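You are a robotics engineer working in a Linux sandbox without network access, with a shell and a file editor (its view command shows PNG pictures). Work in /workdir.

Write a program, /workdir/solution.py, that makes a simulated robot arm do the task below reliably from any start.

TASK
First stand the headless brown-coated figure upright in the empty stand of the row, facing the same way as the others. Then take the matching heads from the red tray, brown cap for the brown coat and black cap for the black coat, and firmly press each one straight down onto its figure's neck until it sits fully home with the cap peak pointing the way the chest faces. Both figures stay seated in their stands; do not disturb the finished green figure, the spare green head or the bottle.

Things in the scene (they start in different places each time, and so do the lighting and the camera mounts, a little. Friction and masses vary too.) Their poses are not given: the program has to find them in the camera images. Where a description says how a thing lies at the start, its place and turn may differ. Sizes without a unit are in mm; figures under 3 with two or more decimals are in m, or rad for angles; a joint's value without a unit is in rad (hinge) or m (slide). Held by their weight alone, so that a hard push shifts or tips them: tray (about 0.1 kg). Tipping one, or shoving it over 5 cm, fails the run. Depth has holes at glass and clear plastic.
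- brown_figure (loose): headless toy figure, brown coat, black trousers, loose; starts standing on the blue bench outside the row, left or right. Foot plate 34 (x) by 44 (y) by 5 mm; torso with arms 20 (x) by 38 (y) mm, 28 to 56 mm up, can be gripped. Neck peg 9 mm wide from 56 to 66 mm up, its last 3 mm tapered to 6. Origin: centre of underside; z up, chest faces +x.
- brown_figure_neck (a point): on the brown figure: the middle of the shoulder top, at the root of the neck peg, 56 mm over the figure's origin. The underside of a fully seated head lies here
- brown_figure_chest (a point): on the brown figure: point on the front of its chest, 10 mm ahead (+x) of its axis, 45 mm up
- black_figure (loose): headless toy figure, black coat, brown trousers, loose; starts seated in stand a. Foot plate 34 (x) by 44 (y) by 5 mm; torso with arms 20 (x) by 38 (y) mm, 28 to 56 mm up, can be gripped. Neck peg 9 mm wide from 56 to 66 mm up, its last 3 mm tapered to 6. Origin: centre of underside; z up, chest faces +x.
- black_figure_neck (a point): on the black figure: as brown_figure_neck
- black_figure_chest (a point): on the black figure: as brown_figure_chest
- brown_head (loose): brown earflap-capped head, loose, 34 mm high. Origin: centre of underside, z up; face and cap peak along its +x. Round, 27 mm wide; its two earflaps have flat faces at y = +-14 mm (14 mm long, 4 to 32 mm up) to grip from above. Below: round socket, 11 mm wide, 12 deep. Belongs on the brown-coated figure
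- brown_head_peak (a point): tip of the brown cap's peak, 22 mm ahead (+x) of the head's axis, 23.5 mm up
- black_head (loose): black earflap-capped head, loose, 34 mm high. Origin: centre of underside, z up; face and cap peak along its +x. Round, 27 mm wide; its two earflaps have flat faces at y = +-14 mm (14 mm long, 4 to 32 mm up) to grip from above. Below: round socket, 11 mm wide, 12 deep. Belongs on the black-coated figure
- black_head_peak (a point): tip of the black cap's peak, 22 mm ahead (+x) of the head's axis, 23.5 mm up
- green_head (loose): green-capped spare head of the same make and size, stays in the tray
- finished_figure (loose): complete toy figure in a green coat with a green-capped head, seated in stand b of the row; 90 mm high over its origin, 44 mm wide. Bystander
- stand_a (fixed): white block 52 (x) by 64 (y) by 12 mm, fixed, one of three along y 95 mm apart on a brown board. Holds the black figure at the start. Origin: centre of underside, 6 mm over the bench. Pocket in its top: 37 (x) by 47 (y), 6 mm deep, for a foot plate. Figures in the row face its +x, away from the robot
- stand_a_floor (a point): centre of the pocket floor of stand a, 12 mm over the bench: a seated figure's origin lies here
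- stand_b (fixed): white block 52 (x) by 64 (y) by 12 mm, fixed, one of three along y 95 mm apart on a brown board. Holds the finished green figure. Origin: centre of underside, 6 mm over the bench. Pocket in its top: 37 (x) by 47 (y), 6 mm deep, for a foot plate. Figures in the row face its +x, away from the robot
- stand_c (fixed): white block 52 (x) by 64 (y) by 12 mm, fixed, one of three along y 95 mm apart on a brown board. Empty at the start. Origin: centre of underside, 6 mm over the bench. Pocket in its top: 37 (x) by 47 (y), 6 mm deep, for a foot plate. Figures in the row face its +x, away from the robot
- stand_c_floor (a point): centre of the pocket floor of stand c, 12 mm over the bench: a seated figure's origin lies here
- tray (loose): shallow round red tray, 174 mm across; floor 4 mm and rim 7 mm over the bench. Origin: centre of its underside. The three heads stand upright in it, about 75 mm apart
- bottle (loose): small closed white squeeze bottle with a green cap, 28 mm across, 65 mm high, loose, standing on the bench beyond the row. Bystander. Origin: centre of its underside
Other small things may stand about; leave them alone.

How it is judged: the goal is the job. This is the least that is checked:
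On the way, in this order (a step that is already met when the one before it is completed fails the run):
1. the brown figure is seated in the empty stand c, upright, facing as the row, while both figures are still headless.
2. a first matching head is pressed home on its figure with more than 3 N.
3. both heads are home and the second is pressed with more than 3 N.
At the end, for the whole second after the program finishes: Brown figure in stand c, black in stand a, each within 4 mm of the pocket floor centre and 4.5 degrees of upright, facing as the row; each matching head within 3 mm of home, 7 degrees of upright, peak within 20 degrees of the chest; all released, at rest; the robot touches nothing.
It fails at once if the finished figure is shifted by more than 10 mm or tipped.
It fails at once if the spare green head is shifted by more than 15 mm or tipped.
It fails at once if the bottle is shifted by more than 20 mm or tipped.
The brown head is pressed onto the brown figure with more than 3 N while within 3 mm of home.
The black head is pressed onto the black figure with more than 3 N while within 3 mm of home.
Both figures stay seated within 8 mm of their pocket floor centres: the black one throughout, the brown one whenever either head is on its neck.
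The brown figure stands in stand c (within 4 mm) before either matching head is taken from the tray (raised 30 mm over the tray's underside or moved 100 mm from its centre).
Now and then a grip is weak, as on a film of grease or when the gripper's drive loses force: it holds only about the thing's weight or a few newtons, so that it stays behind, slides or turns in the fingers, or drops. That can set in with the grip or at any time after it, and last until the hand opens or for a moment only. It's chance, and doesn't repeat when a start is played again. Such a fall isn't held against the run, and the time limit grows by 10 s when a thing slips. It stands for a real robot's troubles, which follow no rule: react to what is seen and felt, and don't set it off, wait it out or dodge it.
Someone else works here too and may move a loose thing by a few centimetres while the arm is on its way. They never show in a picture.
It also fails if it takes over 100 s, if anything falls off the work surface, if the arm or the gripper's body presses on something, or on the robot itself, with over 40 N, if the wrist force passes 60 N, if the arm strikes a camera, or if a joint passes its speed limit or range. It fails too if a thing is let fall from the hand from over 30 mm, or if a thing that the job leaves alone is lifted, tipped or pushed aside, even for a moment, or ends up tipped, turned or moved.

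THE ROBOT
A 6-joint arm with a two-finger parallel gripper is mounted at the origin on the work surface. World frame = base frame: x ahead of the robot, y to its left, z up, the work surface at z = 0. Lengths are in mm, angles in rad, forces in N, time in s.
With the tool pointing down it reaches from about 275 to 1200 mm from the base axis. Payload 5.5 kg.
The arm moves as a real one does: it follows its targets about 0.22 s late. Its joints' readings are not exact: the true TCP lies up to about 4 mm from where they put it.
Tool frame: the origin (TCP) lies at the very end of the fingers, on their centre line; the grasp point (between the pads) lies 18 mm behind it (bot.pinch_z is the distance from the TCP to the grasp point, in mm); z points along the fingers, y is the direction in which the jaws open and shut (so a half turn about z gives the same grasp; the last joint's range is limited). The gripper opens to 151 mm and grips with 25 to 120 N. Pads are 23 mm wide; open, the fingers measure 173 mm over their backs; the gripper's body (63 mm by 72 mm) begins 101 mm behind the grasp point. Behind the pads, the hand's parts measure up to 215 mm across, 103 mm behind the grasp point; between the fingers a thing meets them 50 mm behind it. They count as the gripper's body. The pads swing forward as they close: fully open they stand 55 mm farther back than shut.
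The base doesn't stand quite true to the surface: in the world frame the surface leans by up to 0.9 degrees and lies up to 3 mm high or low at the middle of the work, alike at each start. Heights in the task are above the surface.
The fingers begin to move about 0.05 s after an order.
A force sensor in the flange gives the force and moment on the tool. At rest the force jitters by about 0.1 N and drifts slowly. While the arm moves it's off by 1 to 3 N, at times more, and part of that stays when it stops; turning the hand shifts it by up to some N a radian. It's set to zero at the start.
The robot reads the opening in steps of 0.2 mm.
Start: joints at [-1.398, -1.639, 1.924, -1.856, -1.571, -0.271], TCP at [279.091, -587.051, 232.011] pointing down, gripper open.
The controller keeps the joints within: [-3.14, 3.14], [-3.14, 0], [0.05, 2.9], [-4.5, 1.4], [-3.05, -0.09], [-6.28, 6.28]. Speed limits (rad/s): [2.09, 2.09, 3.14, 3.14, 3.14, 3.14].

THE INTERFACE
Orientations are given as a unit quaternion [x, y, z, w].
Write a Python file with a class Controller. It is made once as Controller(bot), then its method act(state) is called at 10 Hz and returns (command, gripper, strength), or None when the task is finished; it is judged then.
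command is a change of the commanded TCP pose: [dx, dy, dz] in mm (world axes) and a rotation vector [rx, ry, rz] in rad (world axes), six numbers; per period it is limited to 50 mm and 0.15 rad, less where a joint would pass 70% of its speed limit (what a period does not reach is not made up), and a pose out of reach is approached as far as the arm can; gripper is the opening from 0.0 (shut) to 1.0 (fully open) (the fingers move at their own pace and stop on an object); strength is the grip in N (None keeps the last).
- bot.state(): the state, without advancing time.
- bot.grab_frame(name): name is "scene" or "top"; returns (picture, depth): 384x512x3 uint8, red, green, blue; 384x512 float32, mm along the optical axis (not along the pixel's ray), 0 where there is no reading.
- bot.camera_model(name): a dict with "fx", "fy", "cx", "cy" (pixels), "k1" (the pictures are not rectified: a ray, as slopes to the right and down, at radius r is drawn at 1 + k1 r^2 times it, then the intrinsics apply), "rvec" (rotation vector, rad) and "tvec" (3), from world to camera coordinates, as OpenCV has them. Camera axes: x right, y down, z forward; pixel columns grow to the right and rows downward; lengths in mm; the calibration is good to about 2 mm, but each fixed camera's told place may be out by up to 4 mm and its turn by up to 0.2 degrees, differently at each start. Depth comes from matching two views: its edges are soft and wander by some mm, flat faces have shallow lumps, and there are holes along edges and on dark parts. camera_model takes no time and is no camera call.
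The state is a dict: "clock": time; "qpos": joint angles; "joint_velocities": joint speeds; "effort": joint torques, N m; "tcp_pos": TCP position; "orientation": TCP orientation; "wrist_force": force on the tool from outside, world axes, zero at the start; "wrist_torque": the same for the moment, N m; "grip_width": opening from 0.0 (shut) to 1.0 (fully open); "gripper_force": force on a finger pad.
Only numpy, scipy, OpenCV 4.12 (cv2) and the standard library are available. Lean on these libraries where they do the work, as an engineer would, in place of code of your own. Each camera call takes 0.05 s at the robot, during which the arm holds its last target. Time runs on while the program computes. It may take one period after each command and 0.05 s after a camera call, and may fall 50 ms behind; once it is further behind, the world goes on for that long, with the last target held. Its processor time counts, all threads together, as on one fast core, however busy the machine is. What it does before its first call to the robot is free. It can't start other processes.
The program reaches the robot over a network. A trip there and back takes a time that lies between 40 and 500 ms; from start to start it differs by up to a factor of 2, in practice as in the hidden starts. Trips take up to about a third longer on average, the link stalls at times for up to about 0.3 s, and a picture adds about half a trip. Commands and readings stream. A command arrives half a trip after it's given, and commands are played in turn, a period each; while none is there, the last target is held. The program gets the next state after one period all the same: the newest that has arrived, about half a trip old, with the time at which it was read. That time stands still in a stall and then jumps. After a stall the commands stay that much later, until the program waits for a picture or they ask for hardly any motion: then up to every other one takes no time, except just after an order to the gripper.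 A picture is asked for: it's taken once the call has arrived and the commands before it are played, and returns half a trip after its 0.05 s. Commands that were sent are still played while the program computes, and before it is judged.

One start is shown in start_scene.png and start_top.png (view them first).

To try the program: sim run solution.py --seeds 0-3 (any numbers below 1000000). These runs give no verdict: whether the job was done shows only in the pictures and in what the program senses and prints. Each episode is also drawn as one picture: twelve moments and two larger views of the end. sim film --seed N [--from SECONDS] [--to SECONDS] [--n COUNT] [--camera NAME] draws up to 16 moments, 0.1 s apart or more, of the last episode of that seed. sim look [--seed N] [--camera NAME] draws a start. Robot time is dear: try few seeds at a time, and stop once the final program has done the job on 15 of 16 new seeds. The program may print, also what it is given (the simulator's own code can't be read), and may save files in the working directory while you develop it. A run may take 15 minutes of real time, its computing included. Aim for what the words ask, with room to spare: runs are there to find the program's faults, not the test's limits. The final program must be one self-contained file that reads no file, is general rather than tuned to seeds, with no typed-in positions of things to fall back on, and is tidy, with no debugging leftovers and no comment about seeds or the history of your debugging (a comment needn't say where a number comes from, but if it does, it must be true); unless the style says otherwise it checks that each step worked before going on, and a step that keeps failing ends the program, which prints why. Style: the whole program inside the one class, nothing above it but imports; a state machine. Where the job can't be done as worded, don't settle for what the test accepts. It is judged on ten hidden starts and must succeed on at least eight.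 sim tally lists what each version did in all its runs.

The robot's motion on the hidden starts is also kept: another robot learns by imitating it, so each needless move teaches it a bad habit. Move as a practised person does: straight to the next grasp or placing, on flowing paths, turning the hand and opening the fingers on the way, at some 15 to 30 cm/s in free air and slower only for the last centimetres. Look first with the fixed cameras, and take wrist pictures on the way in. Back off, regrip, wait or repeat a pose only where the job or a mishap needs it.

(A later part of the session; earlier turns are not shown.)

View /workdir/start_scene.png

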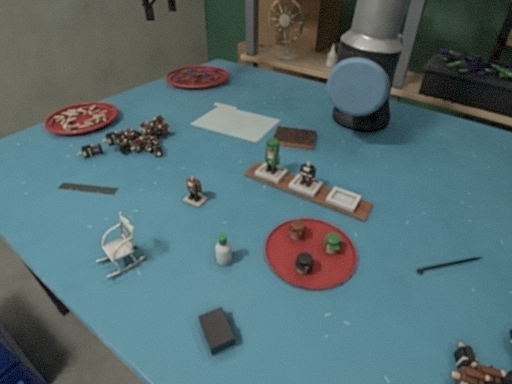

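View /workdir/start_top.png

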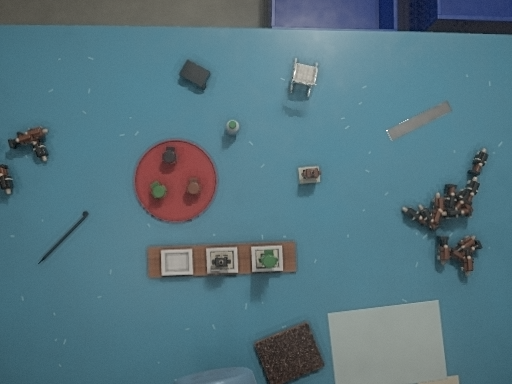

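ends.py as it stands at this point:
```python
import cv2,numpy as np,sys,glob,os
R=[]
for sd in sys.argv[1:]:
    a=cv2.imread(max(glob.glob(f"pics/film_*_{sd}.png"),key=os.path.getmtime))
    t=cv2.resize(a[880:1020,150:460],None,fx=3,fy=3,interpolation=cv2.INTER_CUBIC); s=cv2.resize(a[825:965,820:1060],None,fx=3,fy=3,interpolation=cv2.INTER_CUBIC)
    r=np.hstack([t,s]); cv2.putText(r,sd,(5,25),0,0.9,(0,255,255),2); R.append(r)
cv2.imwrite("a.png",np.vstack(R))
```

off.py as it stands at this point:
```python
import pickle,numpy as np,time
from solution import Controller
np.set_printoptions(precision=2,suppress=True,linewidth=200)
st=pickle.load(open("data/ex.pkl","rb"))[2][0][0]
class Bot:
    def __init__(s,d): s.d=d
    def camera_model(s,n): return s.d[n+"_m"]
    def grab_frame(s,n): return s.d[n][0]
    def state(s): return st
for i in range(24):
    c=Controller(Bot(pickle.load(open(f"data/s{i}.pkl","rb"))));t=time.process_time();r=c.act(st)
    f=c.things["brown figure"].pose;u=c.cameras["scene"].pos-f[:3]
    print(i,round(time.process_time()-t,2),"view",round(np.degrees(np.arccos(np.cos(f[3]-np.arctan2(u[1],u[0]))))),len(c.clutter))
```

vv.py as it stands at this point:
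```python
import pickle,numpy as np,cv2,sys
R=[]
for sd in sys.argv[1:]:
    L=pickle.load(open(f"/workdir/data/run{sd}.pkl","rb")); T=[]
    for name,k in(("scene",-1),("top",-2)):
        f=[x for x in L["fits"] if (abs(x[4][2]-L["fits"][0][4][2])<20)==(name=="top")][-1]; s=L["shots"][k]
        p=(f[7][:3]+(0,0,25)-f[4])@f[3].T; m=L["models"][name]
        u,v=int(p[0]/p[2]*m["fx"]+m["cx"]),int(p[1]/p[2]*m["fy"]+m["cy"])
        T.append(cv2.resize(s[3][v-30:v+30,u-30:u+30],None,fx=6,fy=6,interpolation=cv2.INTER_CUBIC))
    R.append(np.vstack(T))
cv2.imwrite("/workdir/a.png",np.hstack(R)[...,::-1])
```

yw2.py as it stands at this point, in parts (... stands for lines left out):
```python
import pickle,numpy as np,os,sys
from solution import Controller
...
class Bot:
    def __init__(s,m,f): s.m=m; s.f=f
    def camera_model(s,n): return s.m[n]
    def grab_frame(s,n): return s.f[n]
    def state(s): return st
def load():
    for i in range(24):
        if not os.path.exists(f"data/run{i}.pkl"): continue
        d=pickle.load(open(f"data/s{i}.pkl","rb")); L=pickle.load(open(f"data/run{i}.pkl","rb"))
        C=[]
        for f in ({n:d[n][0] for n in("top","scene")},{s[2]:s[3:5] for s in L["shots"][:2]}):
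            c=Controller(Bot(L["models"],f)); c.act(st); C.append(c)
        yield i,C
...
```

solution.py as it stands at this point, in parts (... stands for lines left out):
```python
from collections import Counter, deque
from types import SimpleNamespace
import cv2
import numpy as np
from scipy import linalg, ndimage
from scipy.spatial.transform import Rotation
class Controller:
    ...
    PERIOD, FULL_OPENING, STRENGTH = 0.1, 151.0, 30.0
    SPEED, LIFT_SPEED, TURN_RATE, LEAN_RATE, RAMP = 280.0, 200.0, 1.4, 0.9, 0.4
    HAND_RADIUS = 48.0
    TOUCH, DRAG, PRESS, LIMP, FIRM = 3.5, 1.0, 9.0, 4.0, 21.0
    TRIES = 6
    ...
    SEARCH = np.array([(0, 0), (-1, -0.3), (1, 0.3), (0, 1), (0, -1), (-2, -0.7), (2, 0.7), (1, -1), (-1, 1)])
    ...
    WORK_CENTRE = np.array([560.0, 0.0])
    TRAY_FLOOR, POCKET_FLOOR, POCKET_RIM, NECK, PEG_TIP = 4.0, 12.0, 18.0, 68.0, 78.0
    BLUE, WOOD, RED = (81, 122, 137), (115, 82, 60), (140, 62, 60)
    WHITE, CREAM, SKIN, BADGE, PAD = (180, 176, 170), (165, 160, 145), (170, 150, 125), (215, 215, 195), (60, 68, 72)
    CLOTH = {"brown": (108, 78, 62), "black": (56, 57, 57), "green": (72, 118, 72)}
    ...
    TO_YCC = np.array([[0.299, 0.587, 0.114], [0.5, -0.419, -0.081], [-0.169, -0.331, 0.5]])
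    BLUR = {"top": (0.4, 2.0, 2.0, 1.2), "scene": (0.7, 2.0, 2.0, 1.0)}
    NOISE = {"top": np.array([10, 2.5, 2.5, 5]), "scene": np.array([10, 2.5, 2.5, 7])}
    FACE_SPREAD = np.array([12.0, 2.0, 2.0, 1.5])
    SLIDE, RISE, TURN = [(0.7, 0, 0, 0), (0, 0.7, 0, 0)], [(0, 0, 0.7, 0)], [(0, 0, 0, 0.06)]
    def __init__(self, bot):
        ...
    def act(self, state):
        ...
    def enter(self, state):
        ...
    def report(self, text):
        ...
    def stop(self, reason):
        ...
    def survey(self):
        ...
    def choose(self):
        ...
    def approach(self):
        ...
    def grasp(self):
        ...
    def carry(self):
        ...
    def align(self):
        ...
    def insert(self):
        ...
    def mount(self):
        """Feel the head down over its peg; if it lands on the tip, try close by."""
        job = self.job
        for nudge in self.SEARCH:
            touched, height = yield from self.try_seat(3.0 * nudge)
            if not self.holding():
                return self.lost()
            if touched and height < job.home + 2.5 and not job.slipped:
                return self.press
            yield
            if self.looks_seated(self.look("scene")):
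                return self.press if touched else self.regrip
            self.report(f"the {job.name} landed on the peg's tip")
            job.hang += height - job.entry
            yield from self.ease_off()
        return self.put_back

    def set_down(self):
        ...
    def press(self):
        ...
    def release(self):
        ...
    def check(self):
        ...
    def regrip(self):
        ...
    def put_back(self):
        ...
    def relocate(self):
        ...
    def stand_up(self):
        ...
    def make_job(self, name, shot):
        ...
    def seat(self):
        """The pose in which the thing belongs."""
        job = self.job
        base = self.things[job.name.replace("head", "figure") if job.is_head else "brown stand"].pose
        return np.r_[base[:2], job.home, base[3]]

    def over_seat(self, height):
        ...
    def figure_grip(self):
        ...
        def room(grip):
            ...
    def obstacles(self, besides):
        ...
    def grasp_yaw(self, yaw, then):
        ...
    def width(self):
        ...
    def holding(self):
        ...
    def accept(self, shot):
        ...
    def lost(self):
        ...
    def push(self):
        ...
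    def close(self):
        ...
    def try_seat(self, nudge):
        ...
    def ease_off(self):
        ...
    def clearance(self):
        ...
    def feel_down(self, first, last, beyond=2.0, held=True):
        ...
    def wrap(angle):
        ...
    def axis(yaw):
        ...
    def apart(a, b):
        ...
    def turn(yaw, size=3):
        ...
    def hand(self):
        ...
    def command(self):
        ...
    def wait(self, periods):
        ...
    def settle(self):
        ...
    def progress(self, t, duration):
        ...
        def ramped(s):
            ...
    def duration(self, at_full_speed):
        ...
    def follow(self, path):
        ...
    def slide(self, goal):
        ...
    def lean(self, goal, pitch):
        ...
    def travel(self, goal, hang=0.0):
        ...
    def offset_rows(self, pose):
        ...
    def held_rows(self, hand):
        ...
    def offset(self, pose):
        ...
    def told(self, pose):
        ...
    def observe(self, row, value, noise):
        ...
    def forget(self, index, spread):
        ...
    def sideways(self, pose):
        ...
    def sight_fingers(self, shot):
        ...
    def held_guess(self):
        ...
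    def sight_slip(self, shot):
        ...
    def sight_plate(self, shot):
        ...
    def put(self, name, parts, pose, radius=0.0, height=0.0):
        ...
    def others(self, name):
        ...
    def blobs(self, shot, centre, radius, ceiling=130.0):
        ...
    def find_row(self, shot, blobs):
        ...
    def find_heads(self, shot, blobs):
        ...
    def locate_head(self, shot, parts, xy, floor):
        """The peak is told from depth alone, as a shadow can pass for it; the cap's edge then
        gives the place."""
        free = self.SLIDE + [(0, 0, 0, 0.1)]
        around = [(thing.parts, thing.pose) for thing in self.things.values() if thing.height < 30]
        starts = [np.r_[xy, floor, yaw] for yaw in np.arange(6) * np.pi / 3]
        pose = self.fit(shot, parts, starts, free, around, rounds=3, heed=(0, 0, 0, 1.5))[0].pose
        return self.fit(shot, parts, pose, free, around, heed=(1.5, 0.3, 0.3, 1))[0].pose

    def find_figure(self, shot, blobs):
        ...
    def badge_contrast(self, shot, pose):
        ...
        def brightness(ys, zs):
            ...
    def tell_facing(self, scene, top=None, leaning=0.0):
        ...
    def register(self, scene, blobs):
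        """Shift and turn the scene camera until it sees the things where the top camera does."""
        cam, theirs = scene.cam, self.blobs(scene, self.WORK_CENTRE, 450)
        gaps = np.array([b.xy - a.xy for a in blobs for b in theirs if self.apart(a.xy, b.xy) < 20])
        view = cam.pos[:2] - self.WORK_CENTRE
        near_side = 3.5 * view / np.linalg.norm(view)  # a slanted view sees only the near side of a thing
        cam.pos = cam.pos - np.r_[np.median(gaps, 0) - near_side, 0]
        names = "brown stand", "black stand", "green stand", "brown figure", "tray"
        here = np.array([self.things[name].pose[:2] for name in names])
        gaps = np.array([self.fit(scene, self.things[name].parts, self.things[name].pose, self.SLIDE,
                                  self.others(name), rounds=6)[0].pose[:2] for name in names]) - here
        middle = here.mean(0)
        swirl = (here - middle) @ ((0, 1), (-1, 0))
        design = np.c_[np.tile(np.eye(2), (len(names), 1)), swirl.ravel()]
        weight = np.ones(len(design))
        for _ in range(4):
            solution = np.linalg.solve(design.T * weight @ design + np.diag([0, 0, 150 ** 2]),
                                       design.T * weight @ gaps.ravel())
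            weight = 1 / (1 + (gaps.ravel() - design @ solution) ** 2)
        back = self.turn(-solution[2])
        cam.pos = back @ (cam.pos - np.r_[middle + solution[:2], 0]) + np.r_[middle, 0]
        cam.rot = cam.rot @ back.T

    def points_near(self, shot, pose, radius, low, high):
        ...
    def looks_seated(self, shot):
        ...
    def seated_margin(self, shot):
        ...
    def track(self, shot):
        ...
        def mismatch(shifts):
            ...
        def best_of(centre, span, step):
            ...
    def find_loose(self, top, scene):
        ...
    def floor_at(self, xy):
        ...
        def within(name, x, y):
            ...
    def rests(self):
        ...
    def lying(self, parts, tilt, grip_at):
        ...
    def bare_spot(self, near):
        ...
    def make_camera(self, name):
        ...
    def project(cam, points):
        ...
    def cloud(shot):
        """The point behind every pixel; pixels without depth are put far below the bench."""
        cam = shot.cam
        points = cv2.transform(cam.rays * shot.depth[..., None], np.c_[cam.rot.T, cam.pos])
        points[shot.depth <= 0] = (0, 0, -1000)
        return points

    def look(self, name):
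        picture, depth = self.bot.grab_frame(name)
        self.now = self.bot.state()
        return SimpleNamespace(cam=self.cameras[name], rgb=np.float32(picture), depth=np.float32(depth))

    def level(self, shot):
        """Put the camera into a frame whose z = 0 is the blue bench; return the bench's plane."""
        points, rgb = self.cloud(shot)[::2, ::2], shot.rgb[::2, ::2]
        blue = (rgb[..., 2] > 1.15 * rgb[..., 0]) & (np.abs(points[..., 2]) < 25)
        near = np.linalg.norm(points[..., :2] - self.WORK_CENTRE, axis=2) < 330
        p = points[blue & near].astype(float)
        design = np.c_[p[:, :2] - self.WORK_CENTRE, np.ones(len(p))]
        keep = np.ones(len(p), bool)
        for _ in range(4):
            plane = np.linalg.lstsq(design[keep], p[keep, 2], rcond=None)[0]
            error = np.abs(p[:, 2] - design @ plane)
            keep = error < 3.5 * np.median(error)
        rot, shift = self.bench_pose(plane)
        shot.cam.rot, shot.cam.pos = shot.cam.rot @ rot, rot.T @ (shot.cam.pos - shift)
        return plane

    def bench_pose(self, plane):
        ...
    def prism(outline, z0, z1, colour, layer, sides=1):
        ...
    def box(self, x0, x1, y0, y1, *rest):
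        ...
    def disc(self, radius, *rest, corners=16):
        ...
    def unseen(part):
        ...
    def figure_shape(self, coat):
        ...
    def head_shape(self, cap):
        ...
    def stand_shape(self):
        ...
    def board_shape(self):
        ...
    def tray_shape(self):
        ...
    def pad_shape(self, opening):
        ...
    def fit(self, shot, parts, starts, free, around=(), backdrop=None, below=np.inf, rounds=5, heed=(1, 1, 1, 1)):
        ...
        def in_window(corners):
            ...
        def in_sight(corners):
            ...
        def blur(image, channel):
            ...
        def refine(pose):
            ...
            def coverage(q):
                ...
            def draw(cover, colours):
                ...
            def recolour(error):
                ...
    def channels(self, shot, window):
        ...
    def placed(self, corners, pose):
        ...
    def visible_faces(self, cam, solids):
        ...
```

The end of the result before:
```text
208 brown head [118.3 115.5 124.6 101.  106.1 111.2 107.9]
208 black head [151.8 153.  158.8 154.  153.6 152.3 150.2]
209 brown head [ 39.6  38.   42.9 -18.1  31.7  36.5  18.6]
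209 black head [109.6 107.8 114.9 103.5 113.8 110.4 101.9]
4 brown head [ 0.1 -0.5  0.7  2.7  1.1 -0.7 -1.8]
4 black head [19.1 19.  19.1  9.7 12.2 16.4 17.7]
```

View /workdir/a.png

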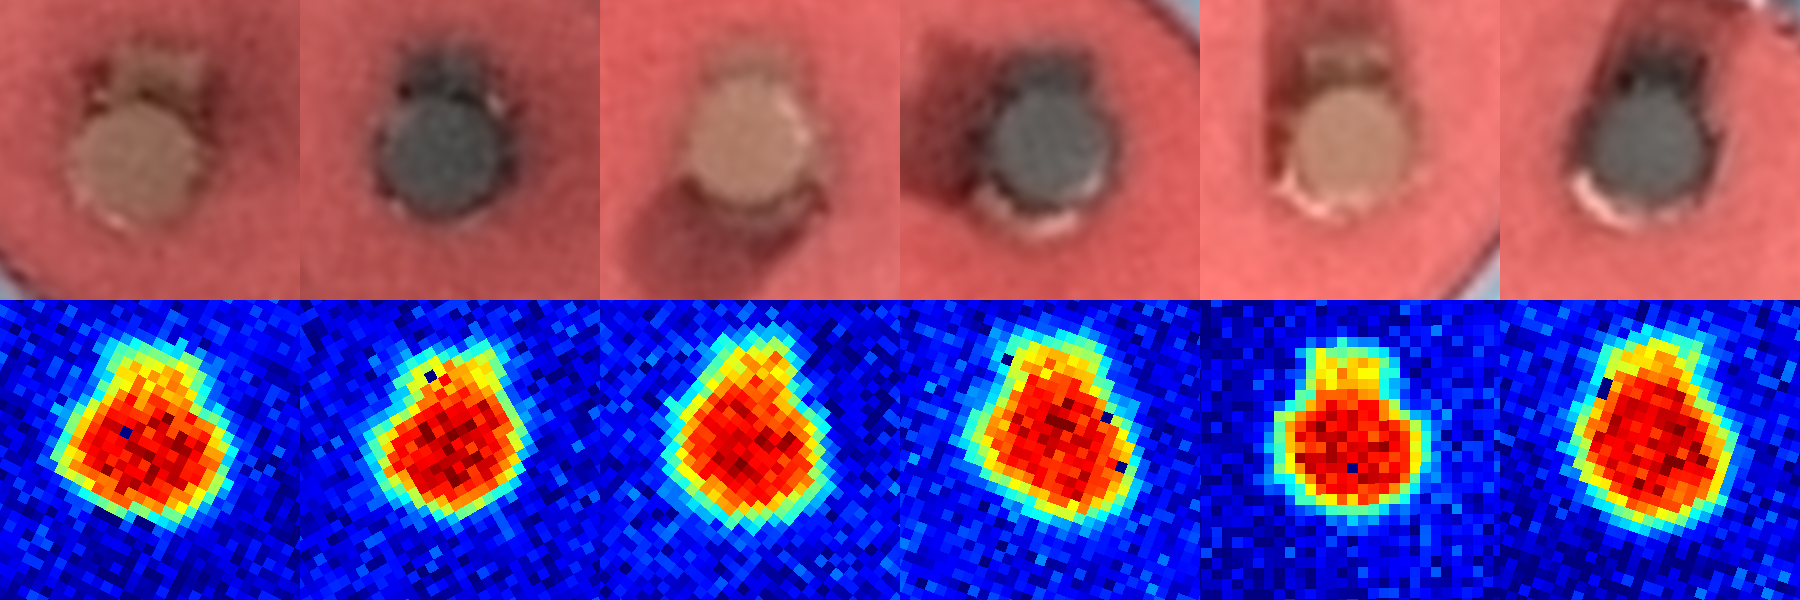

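```bash
cd /workdir && cp final_a.py solution.py && python3 - <<'E'
exec(open("ed.py").read())
between("    def look(self, name):","    def level(",'''    def look(self, name):
        """Take a shot. The top camera's are few and set the places of things, so two are averaged."""
        frames = [self.bot.grab_frame(name) for _ in range(2 if name == "top" else 1)]
        self.now = self.bot.state()
        pictures, depths = (np.float32(stack) for stack in zip(*frames))
        depth = depths.sum(0) / np.float32((depths > 0).sum(0).clip(1))
        return SimpleNamespace(cam=self.cameras[name], rgb=pictures.mean(0), depth=depth)

''')
rep('''        """The peak is told from depth alone, as a shadow can pass for it; the cap's edge then
        gives the place."""''','''        """The peak is first told from depth alone, as a shadow can pass for it. The cap's edge then
        gives the place, and colour, within bounds, the finer direction of the peak."""''')
rep('''        return self.fit(shot, parts, pose, free, around, heed=(1.5, 0.3, 0.3, 1))[0].pose
''','''        pose = self.fit(shot, parts, pose, free, around, heed=(1.5, 0.3, 0.3, 1))[0].pose
        yaw, by_colour = (self.fit(shot, parts, pose, free, around, heed=(1, 1, 1, depth))[0].pose[3]
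                          for depth in (1, 0))
        return np.r_[pose[:3], yaw + np.clip((by_colour - yaw) / 2, -0.05, 0.05)]
''')
rep("yield from self.try_seat(3.0 * nudge)","yield from self.try_seat(3.0 * nudge - (0.8, 0))  # heads tend to land ahead")
save(); print(max(map(len,s.splitlines())))
E
cat > yw4.py <<'E'
import pickle,numpy as np,time
import solution,final_a
np.set_printoptions(precision=1,suppress=True,linewidth=200)
st=pickle.load(open("data/ex.pkl","rb"))[2][0][0]
class Bot:
    def __init__(s,m,f): s.m=m; s.f=f; s.k=0
    def camera_model(s,n): return s.m[n]
    def grab_frame(s,n): s.k+=1; return s.f[n][s.k%len(s.f[n])]
    def state(s): return st
def run(M,m,f):
    c=M.Controller(Bot(m,f)); t=time.process_time(); c.act(st); t=time.process_time()-t
    return np.degrees([c.things[n].pose[3] for n in("brown head","black head","brown figure")]),np.r_[c.things["brown stand"].pose[:2],c.things["brown head"].pose[:2]],t
for i in range(24):
    d=pickle.load(open(f"data/s{i}.pkl","rb")); m={n:d[n+"_m"] for n in("top","scene")}
    a,b=run(final_a,m,d),run(solution,m,d); print(i,len(d["top"]),(b[0]-a[0]+180)%360-180,b[1]-a[1],"%.2f"%b[2])
for sd in (208,209,4):
    L=pickle.load(open(f"data/run{sd}.pkl","rb")); print(sd,run(solution,L["models"],{s[2]:[s[3:5]] for s in L["shots"][:2]})[0])
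E
OMP_NUM_THREADS=1 python3 yw4.py
```

```text
119
0 3 [6.4 0.4 0. ] [0.  0.  0.  0.4] 0.71
1 3 [ 1.2  1.2 -0. ] [-0.  -0.   0.1  0.1] 0.69
2 3 [ 3.  -0.7 -0.4] [-0.  -0.  -0.5  0.4] 0.65
3 3 [ 6.1  0.6 -0. ] [ 0.7  0.3 -0.2  0.7] 0.75
4 3 [ 3.4 -4.5  1.1] [ 0.   0.   0.7 -0.1] 0.72
5 3 [ 1.9  1.8 -0. ] [ 0.  -0.  -0.4  0.1] 0.63
6 1 [1.1 0.4 0. ] [0. 0. 0. 0.] 0.66
7 1 [4.9 2.8 0. ] [0. 0. 0. 0.] 0.70
8 1 [-0.7  0.7  0. ] [0. 0. 0. 0.] 0.72
9 1 [5.3 2.9 0. ] [0. 0. 0. 0.] 0.74
10 1 [2.2 2.9 0. ] [0. 0. 0. 0.] 0.70
11 1 [-9.3 -5.3  0. ] [0. 0. 0. 0.] 0.69
12 1 [-5.5 -2.1  0. ] [0. 0. 0. 0.] 0.74
13 1 [-6.6  0.3  0. ] [0. 0. 0. 0.] 0.72
14 1 [-5.3  4.2  0. ] [0. 0. 0. 0.] 0.67
15 1 [-2.3 -3.2  0. ] [0. 0. 0. 0.] 0.69
16 1 [ 2.6 -1.5  0. ] [0. 0. 0. 0.] 0.69
17 1 [ 4.8 -3.2  0. ] [0. 0. 0. 0.] 0.70
18 1 [-5.4  0.5  0. ] [0. 0. 0. 0.] 0.71
19 1 [ 6.4 -1.8  0. ] [0. 0. 0. 0.] 0.65
20 1 [0.8 1.3 0. ] [0. 0. 0. 0.] 0.66
21 1 [1.4 6.6 0. ] [0. 0. 0. 0.] 0.75
22 1 [-3.1 -2.8  0. ] [0. 0. 0. 0.] 0.70
23 1 [-6.  -5.1  0. ] [0. 0. 0. 0.] 0.69
208 [108.5 152.  108.9]
209 [ 34.9 111.9  24.3]
4 [-0.1 15.1 30.7]
```

```bash
cd /workdir && sim look --help; sim look --seed 9 --camera top; ls -t pics | head -2; python3 -c "
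import cv2,glob,os
f=max(glob.glob('pics/*'),key=os.path.getmtime);print(f,cv2.imread(f).shape)"
```

```text
usage: sim look [-h] [--seed SEED] [--camera CAMERA]

options:
  -h, --help       show this help message and exit
  --seed SEED
  --camera CAMERA
picture: /workdir/pics/look_3.png
look_3.png
film_99_209.png
pics/look_3.png (384, 512, 3)
```

```bash
cd /workdir && mkdir -p sharp && for s in $(seq 0 23) 208 209; do f=$(sim film --seed $s --from 0 --to 0 --n 1 --camera top | awk '{print $2}'); cp $f sharp/$s.png; done; cat > yw5.py <<'E'
import pickle,numpy as np,cv2
import solution,final_a
from scipy.optimize import minimize
st=pickle.load(open("data/ex.pkl","rb"))[2][0][0]
class Bot:
    def __init__(s,m,f): s.m=m; s.f=f; s.k=0
    def camera_model(s,n): return s.m[n]
    def grab_frame(s,n): s.k+=1; return s.f[n][s.k%len(s.f[n])]
    def state(s): return st
if __name__=="__main__":
  T=[];truth={}
  for i in range(24):
    d=pickle.load(open(f"data/s{i}.pkl","rb")); m={n:d[n+"_m"] for n in("top","scene")}
    c=final_a.Controller(Bot(m,d)); c.act(st); cam=c.cameras["top"]
    im=np.float32(cv2.imread(f"sharp/{i}.png")[:,:600,::-1])
    for n in("brown head","black head"):
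        p=c.things[n].pose; t=c.things[n]
        uv=(c.project(cam,p[:3]+(0,0,24))+.5)*600/512-.5; o=np.int32(uv)-22
        W=im[o[1]:o[1]+44,o[0]:o[0]+44]; ratio=W[...,1]/(W[...,0]+1)
        lo=np.percentile(ratio,35); hi=np.median(ratio[19:25,19:25]); M=np.clip((ratio-lo)/(hi-lo),0,1)
        def draw(q):
            C=np.zeros((44*8,44*8),np.uint8)
            for part in t.parts:
                px=((c.project(cam,c.placed(part.corners,np.r_[p[:2]+q[:2],4,p[3]+q[2]/20]))+.5)*600/512-o)*8-.5
                cv2.fillConvexPoly(C,cv2.convexHull(np.int32(px*16)),255,cv2.LINE_AA,4)
            return cv2.GaussianBlur(cv2.resize(np.float32(C)/255,(44,44),interpolation=cv2.INTER_AREA),(0,0),.7)
        f=lambda q:((draw(q)-M)**2).sum()
        q=min((minimize(f,x,method="Nelder-Mead",options=dict(initial_simplex=x+np.r_[[[0,0,0]],2*np.eye(3)],xatol=.03)) for x in np.array([[0,0,0.],[3,0,1],[-3,0,-1],[0,3,0],[0,-3,0]])),key=lambda r:r.fun).x
        truth[i,n]=p[3]+q[2]/20; print(i,n,np.round(q[:2],1),"%.1f"%np.degrees(q[2]/20))
        g=np.dstack(np.meshgrid(np.linspace(30,-30,200),np.linspace(30,-30,200)))[...,::-1]
        P=np.float32((c.project(cam,c.placed(np.dstack([g,np.full((200,200),24.)]),np.r_[p[:2]+q[:2],4,truth[i,n]]))+.5)*600/512-.5)
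        v=np.uint8(np.clip(1.5*cv2.remap(im,P,None,cv2.INTER_CUBIC),0,255)); cv2.line(v,(68,26),(132,26),(255,255,255),1); cv2.putText(v,str(i),(2,18),0,.6,(255,255,0),1); T.append(v)
  pickle.dump(truth,open("truth.pkl","wb"))
  cv2.imwrite("a.png",np.vstack([np.hstack(T[r*8:r*8+8]) for r in range(6)])[...,::-1])
E
OMP_NUM_THREADS=1 python3 yw5.py | paste - - - -
```

View /workdir/a.png

```text
0 brown head [ 6.6 -6.2] -1.8	0 black head [ 8.5 -4.5] 1.2	1 brown head [ 7.8 -6. ] 0.1	1 black head [ 6.8 -2.7] 3.2
2 brown head [ 7.1 -2.9] -5.8	2 black head [ 7.  -6.6] 2.5	3 brown head [ 7.9 -9.7] 1.4	3 black head [10.  -9.2] -1.8
4 brown head [12.4 -3.3] 8.1	4 black head [ 7.4 -3.2] -3.7	5 brown head [8.6 0.2] 1.1	5 black head [11.1 -3.8] 7.1
6 brown head [10.5 -0.7] -3.0	6 black head [10.6  1.9] 5.8	7 brown head [ 9.5 -3.5] 0.7	7 black head [13.9 -2.4] -3.0
8 brown head [12.7 -2.4] -8.0	8 black head [14.9 -1.6] 3.9	9 brown head [-21.7  24.2] 83.2	9 black head [  9.3 -14.4] -0.8
10 brown head [-4.9 31.8] -2.0	10 black head [26.8 13.5] -93.6	11 brown head [11.3 -4.3] -9.0	11 black head [11.5  0.6] -9.1
12 brown head [7.9 1.9] -16.5	12 black head [ 4.6 10.1] -1.8	13 brown head [8.8 1.4] -6.1	13 black head [10.1  4.3] 2.7
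14 brown head [-10.5  -3.6] -63.6	14 black head [ 15.7 -12.8] -38.7	15 brown head [11.8 -3.9] 1.7	15 black head [11.1 -3.2] -6.3
16 brown head [ 12.3 -14.8] -18.6	16 black head [ 12.6 -12.9] -10.5	17 brown head [  9.2 -15.1] 5.7	17 black head [ 10.6 -12.7] -28.4
18 brown head [ 8.9 -0.7] 2.3	18 black head [ 5.9 -3.3] -1.4	19 brown head [12.7 -1.8] -19.1	19 black head [10.5 -3. ] 3.5
20 brown head [  8.4 -12.8] -0.9	20 black head [-8.6  7.2] 49.4	21 brown head [  7.4 -14.2] 0.4	21 black head [ 13.7 -15.7] -11.9
22 brown head [ 10.8 -14. ] 4.4	22 black head [12.2 -8.4] -4.6	23 brown head [ 11.4 -16.6] 6.1	23 black head [-25.7  -3.9] 13.7
```

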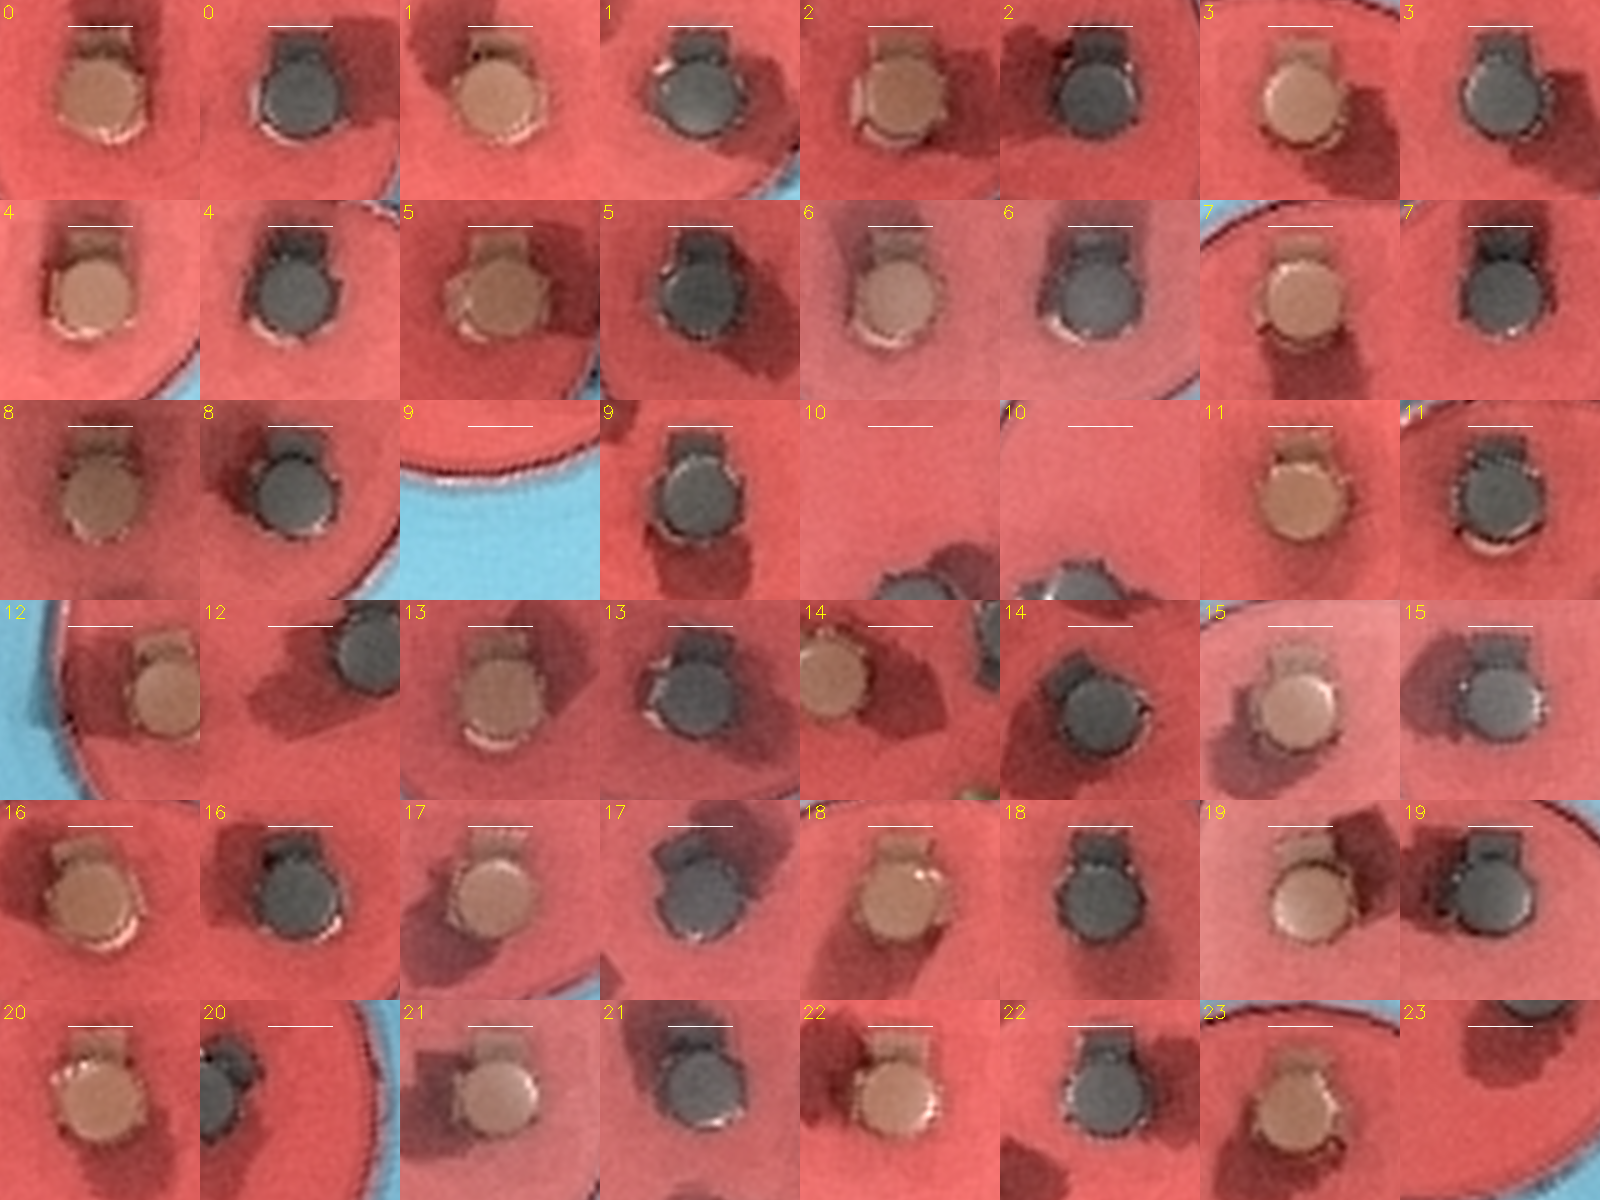

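```bash
cd /workdir && python3 - <<'E'
s=open("yw5.py").read()
s=s.replace('''        uv=(c.project''','''        im0=np.float32(cv2.imread(f"sharp/{i}.png")[:,:600,::-1]); big=cv2.resize(c.first_top.rgb,(600,450)); o=np.int32((c.project(cam,p[:3]+(0,0,24))+.5)*600/512-.5)
        r=cv2.matchTemplate(im0[o[1]-42:o[1]+42,o[0]-42:o[0]+42],big[o[1]-16:o[1]+16,o[0]-16:o[0]+16],cv2.TM_CCOEFF_NORMED); sh=np.array(cv2.minMaxLoc(r)[3])-26
        im=np.roll(im0,(-sh[1],-sh[0]),(0,1))
        uv=(c.project''').replace("[[0,0,0.],[3,0,1],[-3,0,-1],[0,3,0],[0,-3,0]]","[[0,0,0.],[0,0,2],[0,0,-2]]").replace("hi=np.median(ratio[19:25,19:25])","hi=np.median(ratio[19:25,19:25]); hi=lo+.8*(hi-lo); lo=lo+.15*(hi-lo)")
open("yw5.py","w").write(s)
E
OMP_NUM_THREADS=1 python3 yw5.py | paste - - - -; cat > yw6.py <<'E'
from yw5 import *
import os
np.set_printoptions(precision=1,suppress=True,linewidth=200)
truth=pickle.load(open("truth.pkl","rb"))
H={"all":(1,1,1,1),"YC":(1,1,1,0),"a2":(1,1,1,.6),"a3":(.5,1,1,1),"a4":(1,.6,.6,1)}
R={1:[],2:[]}
for i in range(24):
    d=pickle.load(open(f"data/s{i}.pkl","rb")); m={n:d[n+"_m"] for n in("top","scene")}
    fr=d["top"][:1]
    if os.path.exists(f"data/run{i}.pkl"): fr=fr+[pickle.load(open(f"data/run{i}.pkl","rb"))["shots"][0][3:5]]
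    for F in [[f] for f in fr]+([fr] if len(fr)>1 else []):
        dep=np.float32([f[1] for f in F]); f=(np.mean([f[0] for f in F],0),dep.sum(0)/(dep>0).sum(0).clip(1))
        c=final_a.Controller(Bot(m,{"top":[f],"scene":d["scene"]})); c.act(st)
        for n in("brown head","black head"):
            t=c.things[n]; ar=[(x.parts,x.pose) for x in c.things.values() if x.height<30]
            y=[t.pose[3]]+[c.fit(c.first_top,t.parts,t.pose,c.SLIDE+[(0,0,0,.1)],ar,heed=h)[0].pose[3] for h in H.values()]
            y+=[y[1]+np.clip((y[2]-y[1])/2,-.05,.05),(y[0]+y[1])/2]
            R[len(F)].append((np.degrees(np.array(y)-truth[i,n])+180)%360-180)
print(["cur",*H,"new","mid"])
for k in R:
    a=np.array(R[k])
    for j,n in enumerate(("brown","black")): print(k,n,"rms",np.sqrt((a[j::2]**2).mean(0)),"max",abs(a[j::2]).max(0),"mean",a[j::2].mean(0))
E
OMP_NUM_THREADS=1 python3 yw6.py
```

View /workdir/a.png

```text
0 brown head [-0.8  0.6] -1.6	0 black head [-0.4  1. ] -2.9	1 brown head [-1.1 -0.4] 1.0	1 black head [ 0.9 -0.5] -6.2
2 brown head [-0.5  0.6] -5.9	2 black head [1.1 0.4] 4.0	3 brown head [0.6 0.3] 2.6	3 black head [ 0.4 -0.4] 4.6
4 brown head [ 1.4 -2.2] 5.7	4 black head [-0.4 -1.1] 2.3	5 brown head [-0.3  0.4] 1.4	5 black head [0.4 0. ] 7.0
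6 brown head [ 1.6 -2.2] -3.7	6 black head [-0.1 -1.6] 5.5	7 brown head [2.  1.7] 0.0	7 black head [ 3.  -0.1] -1.0
8 brown head [-1.3 -0.5] -8.2	8 black head [-0.4 -2.3] 0.5	9 brown head [-1.4 -1.2] -6.4	9 black head [ 0.5 -0. ] 0.9
10 brown head [ 1.9 -2.8] 0.9	10 black head [-1.3  1.1] 5.6	11 brown head [ 0.4 -1.9] -7.8	11 black head [ 1.9 -0.6] -10.5
12 brown head [ 0.6 -1. ] -4.8	12 black head [-0.7 -2.7] 2.2	13 brown head [-0.4  1.5] -5.5	13 black head [-0.7  1.7] -1.6
14 brown head [ 1.4 -1. ] -3.4	14 black head [ 1.2 -0.1] 5.3	15 brown head [ 3.4 -1.4] -2.4	15 black head [0.5 0.1] -3.8
16 brown head [2.3 0.5] -1.9	16 black head [ 0.  -0.7] -5.4	17 brown head [ 1.  -1.2] -0.2	17 black head [1.  0.2] -11.8
18 brown head [ 0.1 -0.7] 2.1	18 black head [-1.7 -0.1] -1.7	19 brown head [-1.3 -2.7] -15.5	19 black head [ 0.8 -3.4] 6.2
20 brown head [1.3 1.6] 1.1	20 black head [0.6 0. ] -1.0	21 brown head [2.1 0.1] -0.5	21 black head [ 1.7 -0.2] 2.8
22 brown head [ 1.8 -0. ] 4.0	22 black head [0.5 1.2] -2.3	23 brown head [ 1.8 -1.1] 2.1	23 black head [2.1 0.5] -6.8
['cur', 'all', 'YC', 'a2', 'a3', 'a4', 'new', 'mid']
1 brown rms [ 4.9  5.2 12.2  6.7  5.4  4.3  6.5  4.8] max [15.5 19.6 37.4 19.2 21.2 15.8 21.9 17.5] mean [1.9 2.  4.6 3.1 2.1 1.1 2.7 2. ]
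1 black rms [5.4 4.5 5.1 4.8 4.9 4.9 4.4 4.8] max [12.  10.8 11.7  8.4 10.8 10.3  8.9 11.4] mean [ 0.3 -0.1  1.1  0.5 -0.6 -0.2  0.4  0.1]
2 brown rms [ 5.   5.3 14.2  7.   5.   4.4  6.6  5. ] max [15.8 17.8 31.9 20.5 17.3 15.4 20.6 16.8] mean [2.  2.2 8.3 3.9 2.4 1.6 3.4 2.1]
2 black rms [5.2 4.9 5.5 4.2 4.7 4.9 4.8 4.9] max [12.  10.2  9.8  8.3  9.  10.7  8.3 11.1] mean [ 0.1 -0.2  0.8  0.7 -1.1 -0.1  0.3 -0.1]
```

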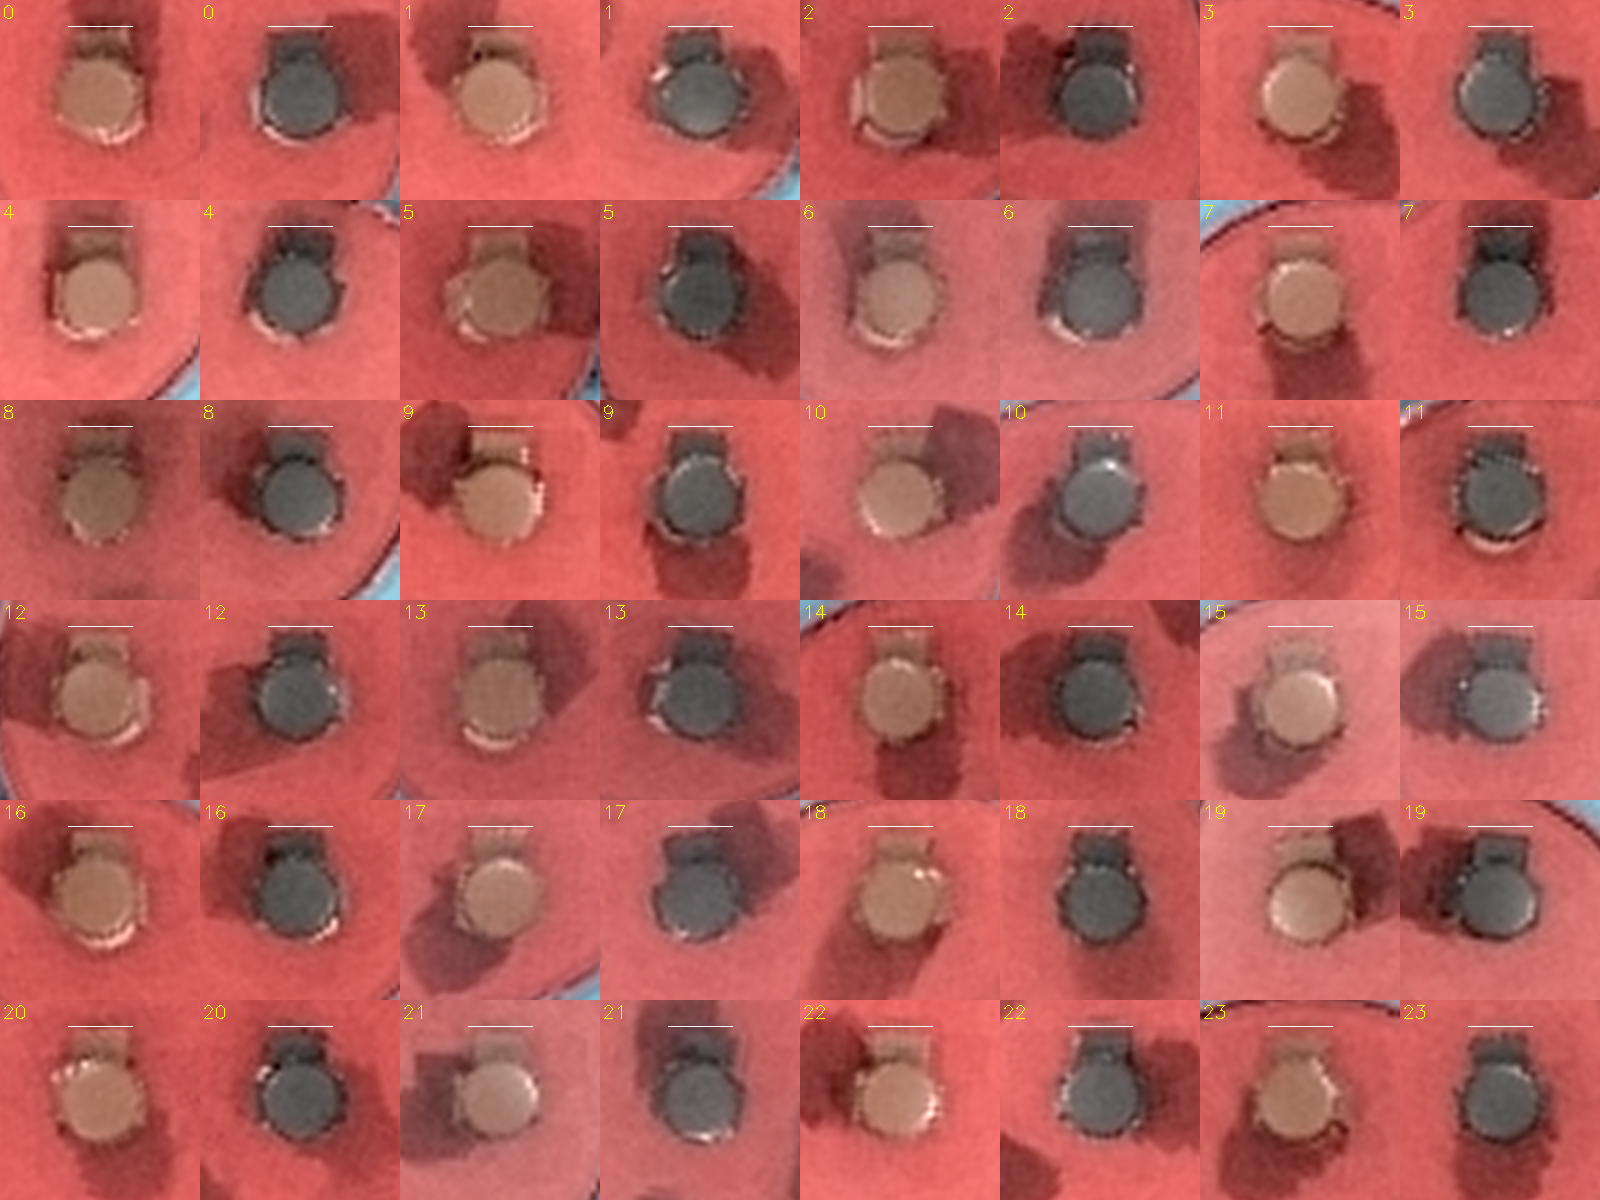

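```bash
cd /workdir && cp final_a.py solution.py && python3 - <<'E'
exec(open("ed.py").read())
rep('''        """The peak is told from depth alone, as a shadow can pass for it; the cap's edge then
        gives the place."""''','''        """The peak is first told from depth alone, as a shadow can pass for it. The cap's edge then
        gives the place, and colour helps with the peak's finer direction."""''')
rep('''        return self.fit(shot, parts, pose, free, around, heed=(1.5, 0.3, 0.3, 1))[0].pose
''','''        pose = self.fit(shot, parts, pose, free, around, heed=(1.5, 0.3, 0.3, 1))[0].pose
        return np.r_[pose[:3], self.fit(shot, parts, pose, free, around, heed=(1, 0.6, 0.6, 1))[0].pose[3]]
''')
rep("yield from self.try_seat(3.0 * nudge)","yield from self.try_seat(3.0 * nudge - (0.9, 0))  # heads tend to land ahead")
save()
E
OMP_NUM_THREADS=1 python3 yw4.py | tail -8; diff final_a.py solution.py; cp solution.py final_b.py;  sim run solution.py --seeds 300-303 | grep -v drawn; python3 ends.py 300 301 302 303
```

View /workdir/a.png

```text
19 1 [ 0.2 -0.3  0. ] [0. 0. 0. 0.] 0.68
20 1 [0.4 1.8 0. ] [0. 0. 0. 0.] 0.75
21 1 [-0.7  1.7  0. ] [0. 0. 0. 0.] 0.85
22 1 [ 0.9 -1.8  0. ] [0. 0. 0. 0.] 0.70
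23 1 [-0.1 -2.5  0. ] [0. 0. 0. 0.] 0.69
208 [114.1 151.8 108.9]
209 [ 38.6 110.2  24.3]
4 [-1.2 16.5 30.7]
220c220
<             touched, height = yield from self.try_seat(3.0 * nudge)
---
>             touched, height = yield from self.try_seat(3.0 * nudge - (0.9, 0))  # heads tend to land ahead
775,776c775,776
<         """The peak is told from depth alone, as a shadow can pass for it; the cap's edge then
<         gives the place."""
---
>         """The peak is first told from depth alone, as a shadow can pass for it. The cap's edge then
>         gives the place, and colour helps with the peak's finer direction."""
781c781,782
<         return self.fit(shot, parts, pose, free, around, heed=(1.5, 0.3, 0.3, 1))[0].pose
---
>         pose = self.fit(shot, parts, pose, free, around, heed=(1.5, 0.3, 0.3, 1))[0].pose
>         return np.r_[pose[:3], self.fit(shot, parts, pose, free, around, heed=(1, 0.6, 0.6, 1))[0].pose[3]]
seed 300: ran (34.13 s, 0.89 s of it while the program computed)
  peaks (forces smoothed over 0.04 s; joint_speed as a share of its limit): {'wrist_N': 14.4, 'joint_speed': 0.47}; upsets: ['brown_figure was moved 15 mm at 3.5 s']
  printed:
      4.3 s: the brown figure has been moved by 15 mm
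     22.3 s: pressed the brown head with 10 N
     31.3 s: pressed the black head with 10 N
     32.7 s: done
seed 301: ran (39.83 s, 0.93 s of it while the program computed)
  peaks (forces smoothed over 0.04 s; joint_speed as a share of its limit): {'wrist_N': 22.29, 'joint_speed': 0.5}; upsets: ['brown_figure was moved 23 mm at 3.5 s']
  printed:
      4.4 s: the brown figure has been moved by 22 mm
     23.2 s: pressed the brown head with 9 N
     35.6 s: the black head slides in the fingers
     37.0 s: pressed the black head with 11 N
     38.4 s: done
seed 302: ran (34.72 s, 0.93 s of it while the program computed)
  peaks (forces smoothed over 0.04 s; joint_speed as a share of its limit): {'wrist_N': 19.15, 'joint_speed': 0.56}; upsets: ['brown_figure was moved 35 mm at 3.4 s']
  printed:
      4.4 s: the brown figure has been moved by 34 mm
     21.8 s: pressed the brown head with 18 N
     31.9 s: pressed the black head with 15 N
     33.4 s: done
seed 303: ran (36.15 s, 0.92 s of it while the program computed)
  peaks (forces smoothed over 0.04 s; joint_speed as a share of its limit): {'wrist_N': 21.76, 'joint_speed': 0.51}
  printed:
     17.5 s: the grip on the black head is limp
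     24.4 s: pressed the black head with 14 N
     33.4 s: pressed the brown head with 11 N
     34.8 s: done
4 run
```

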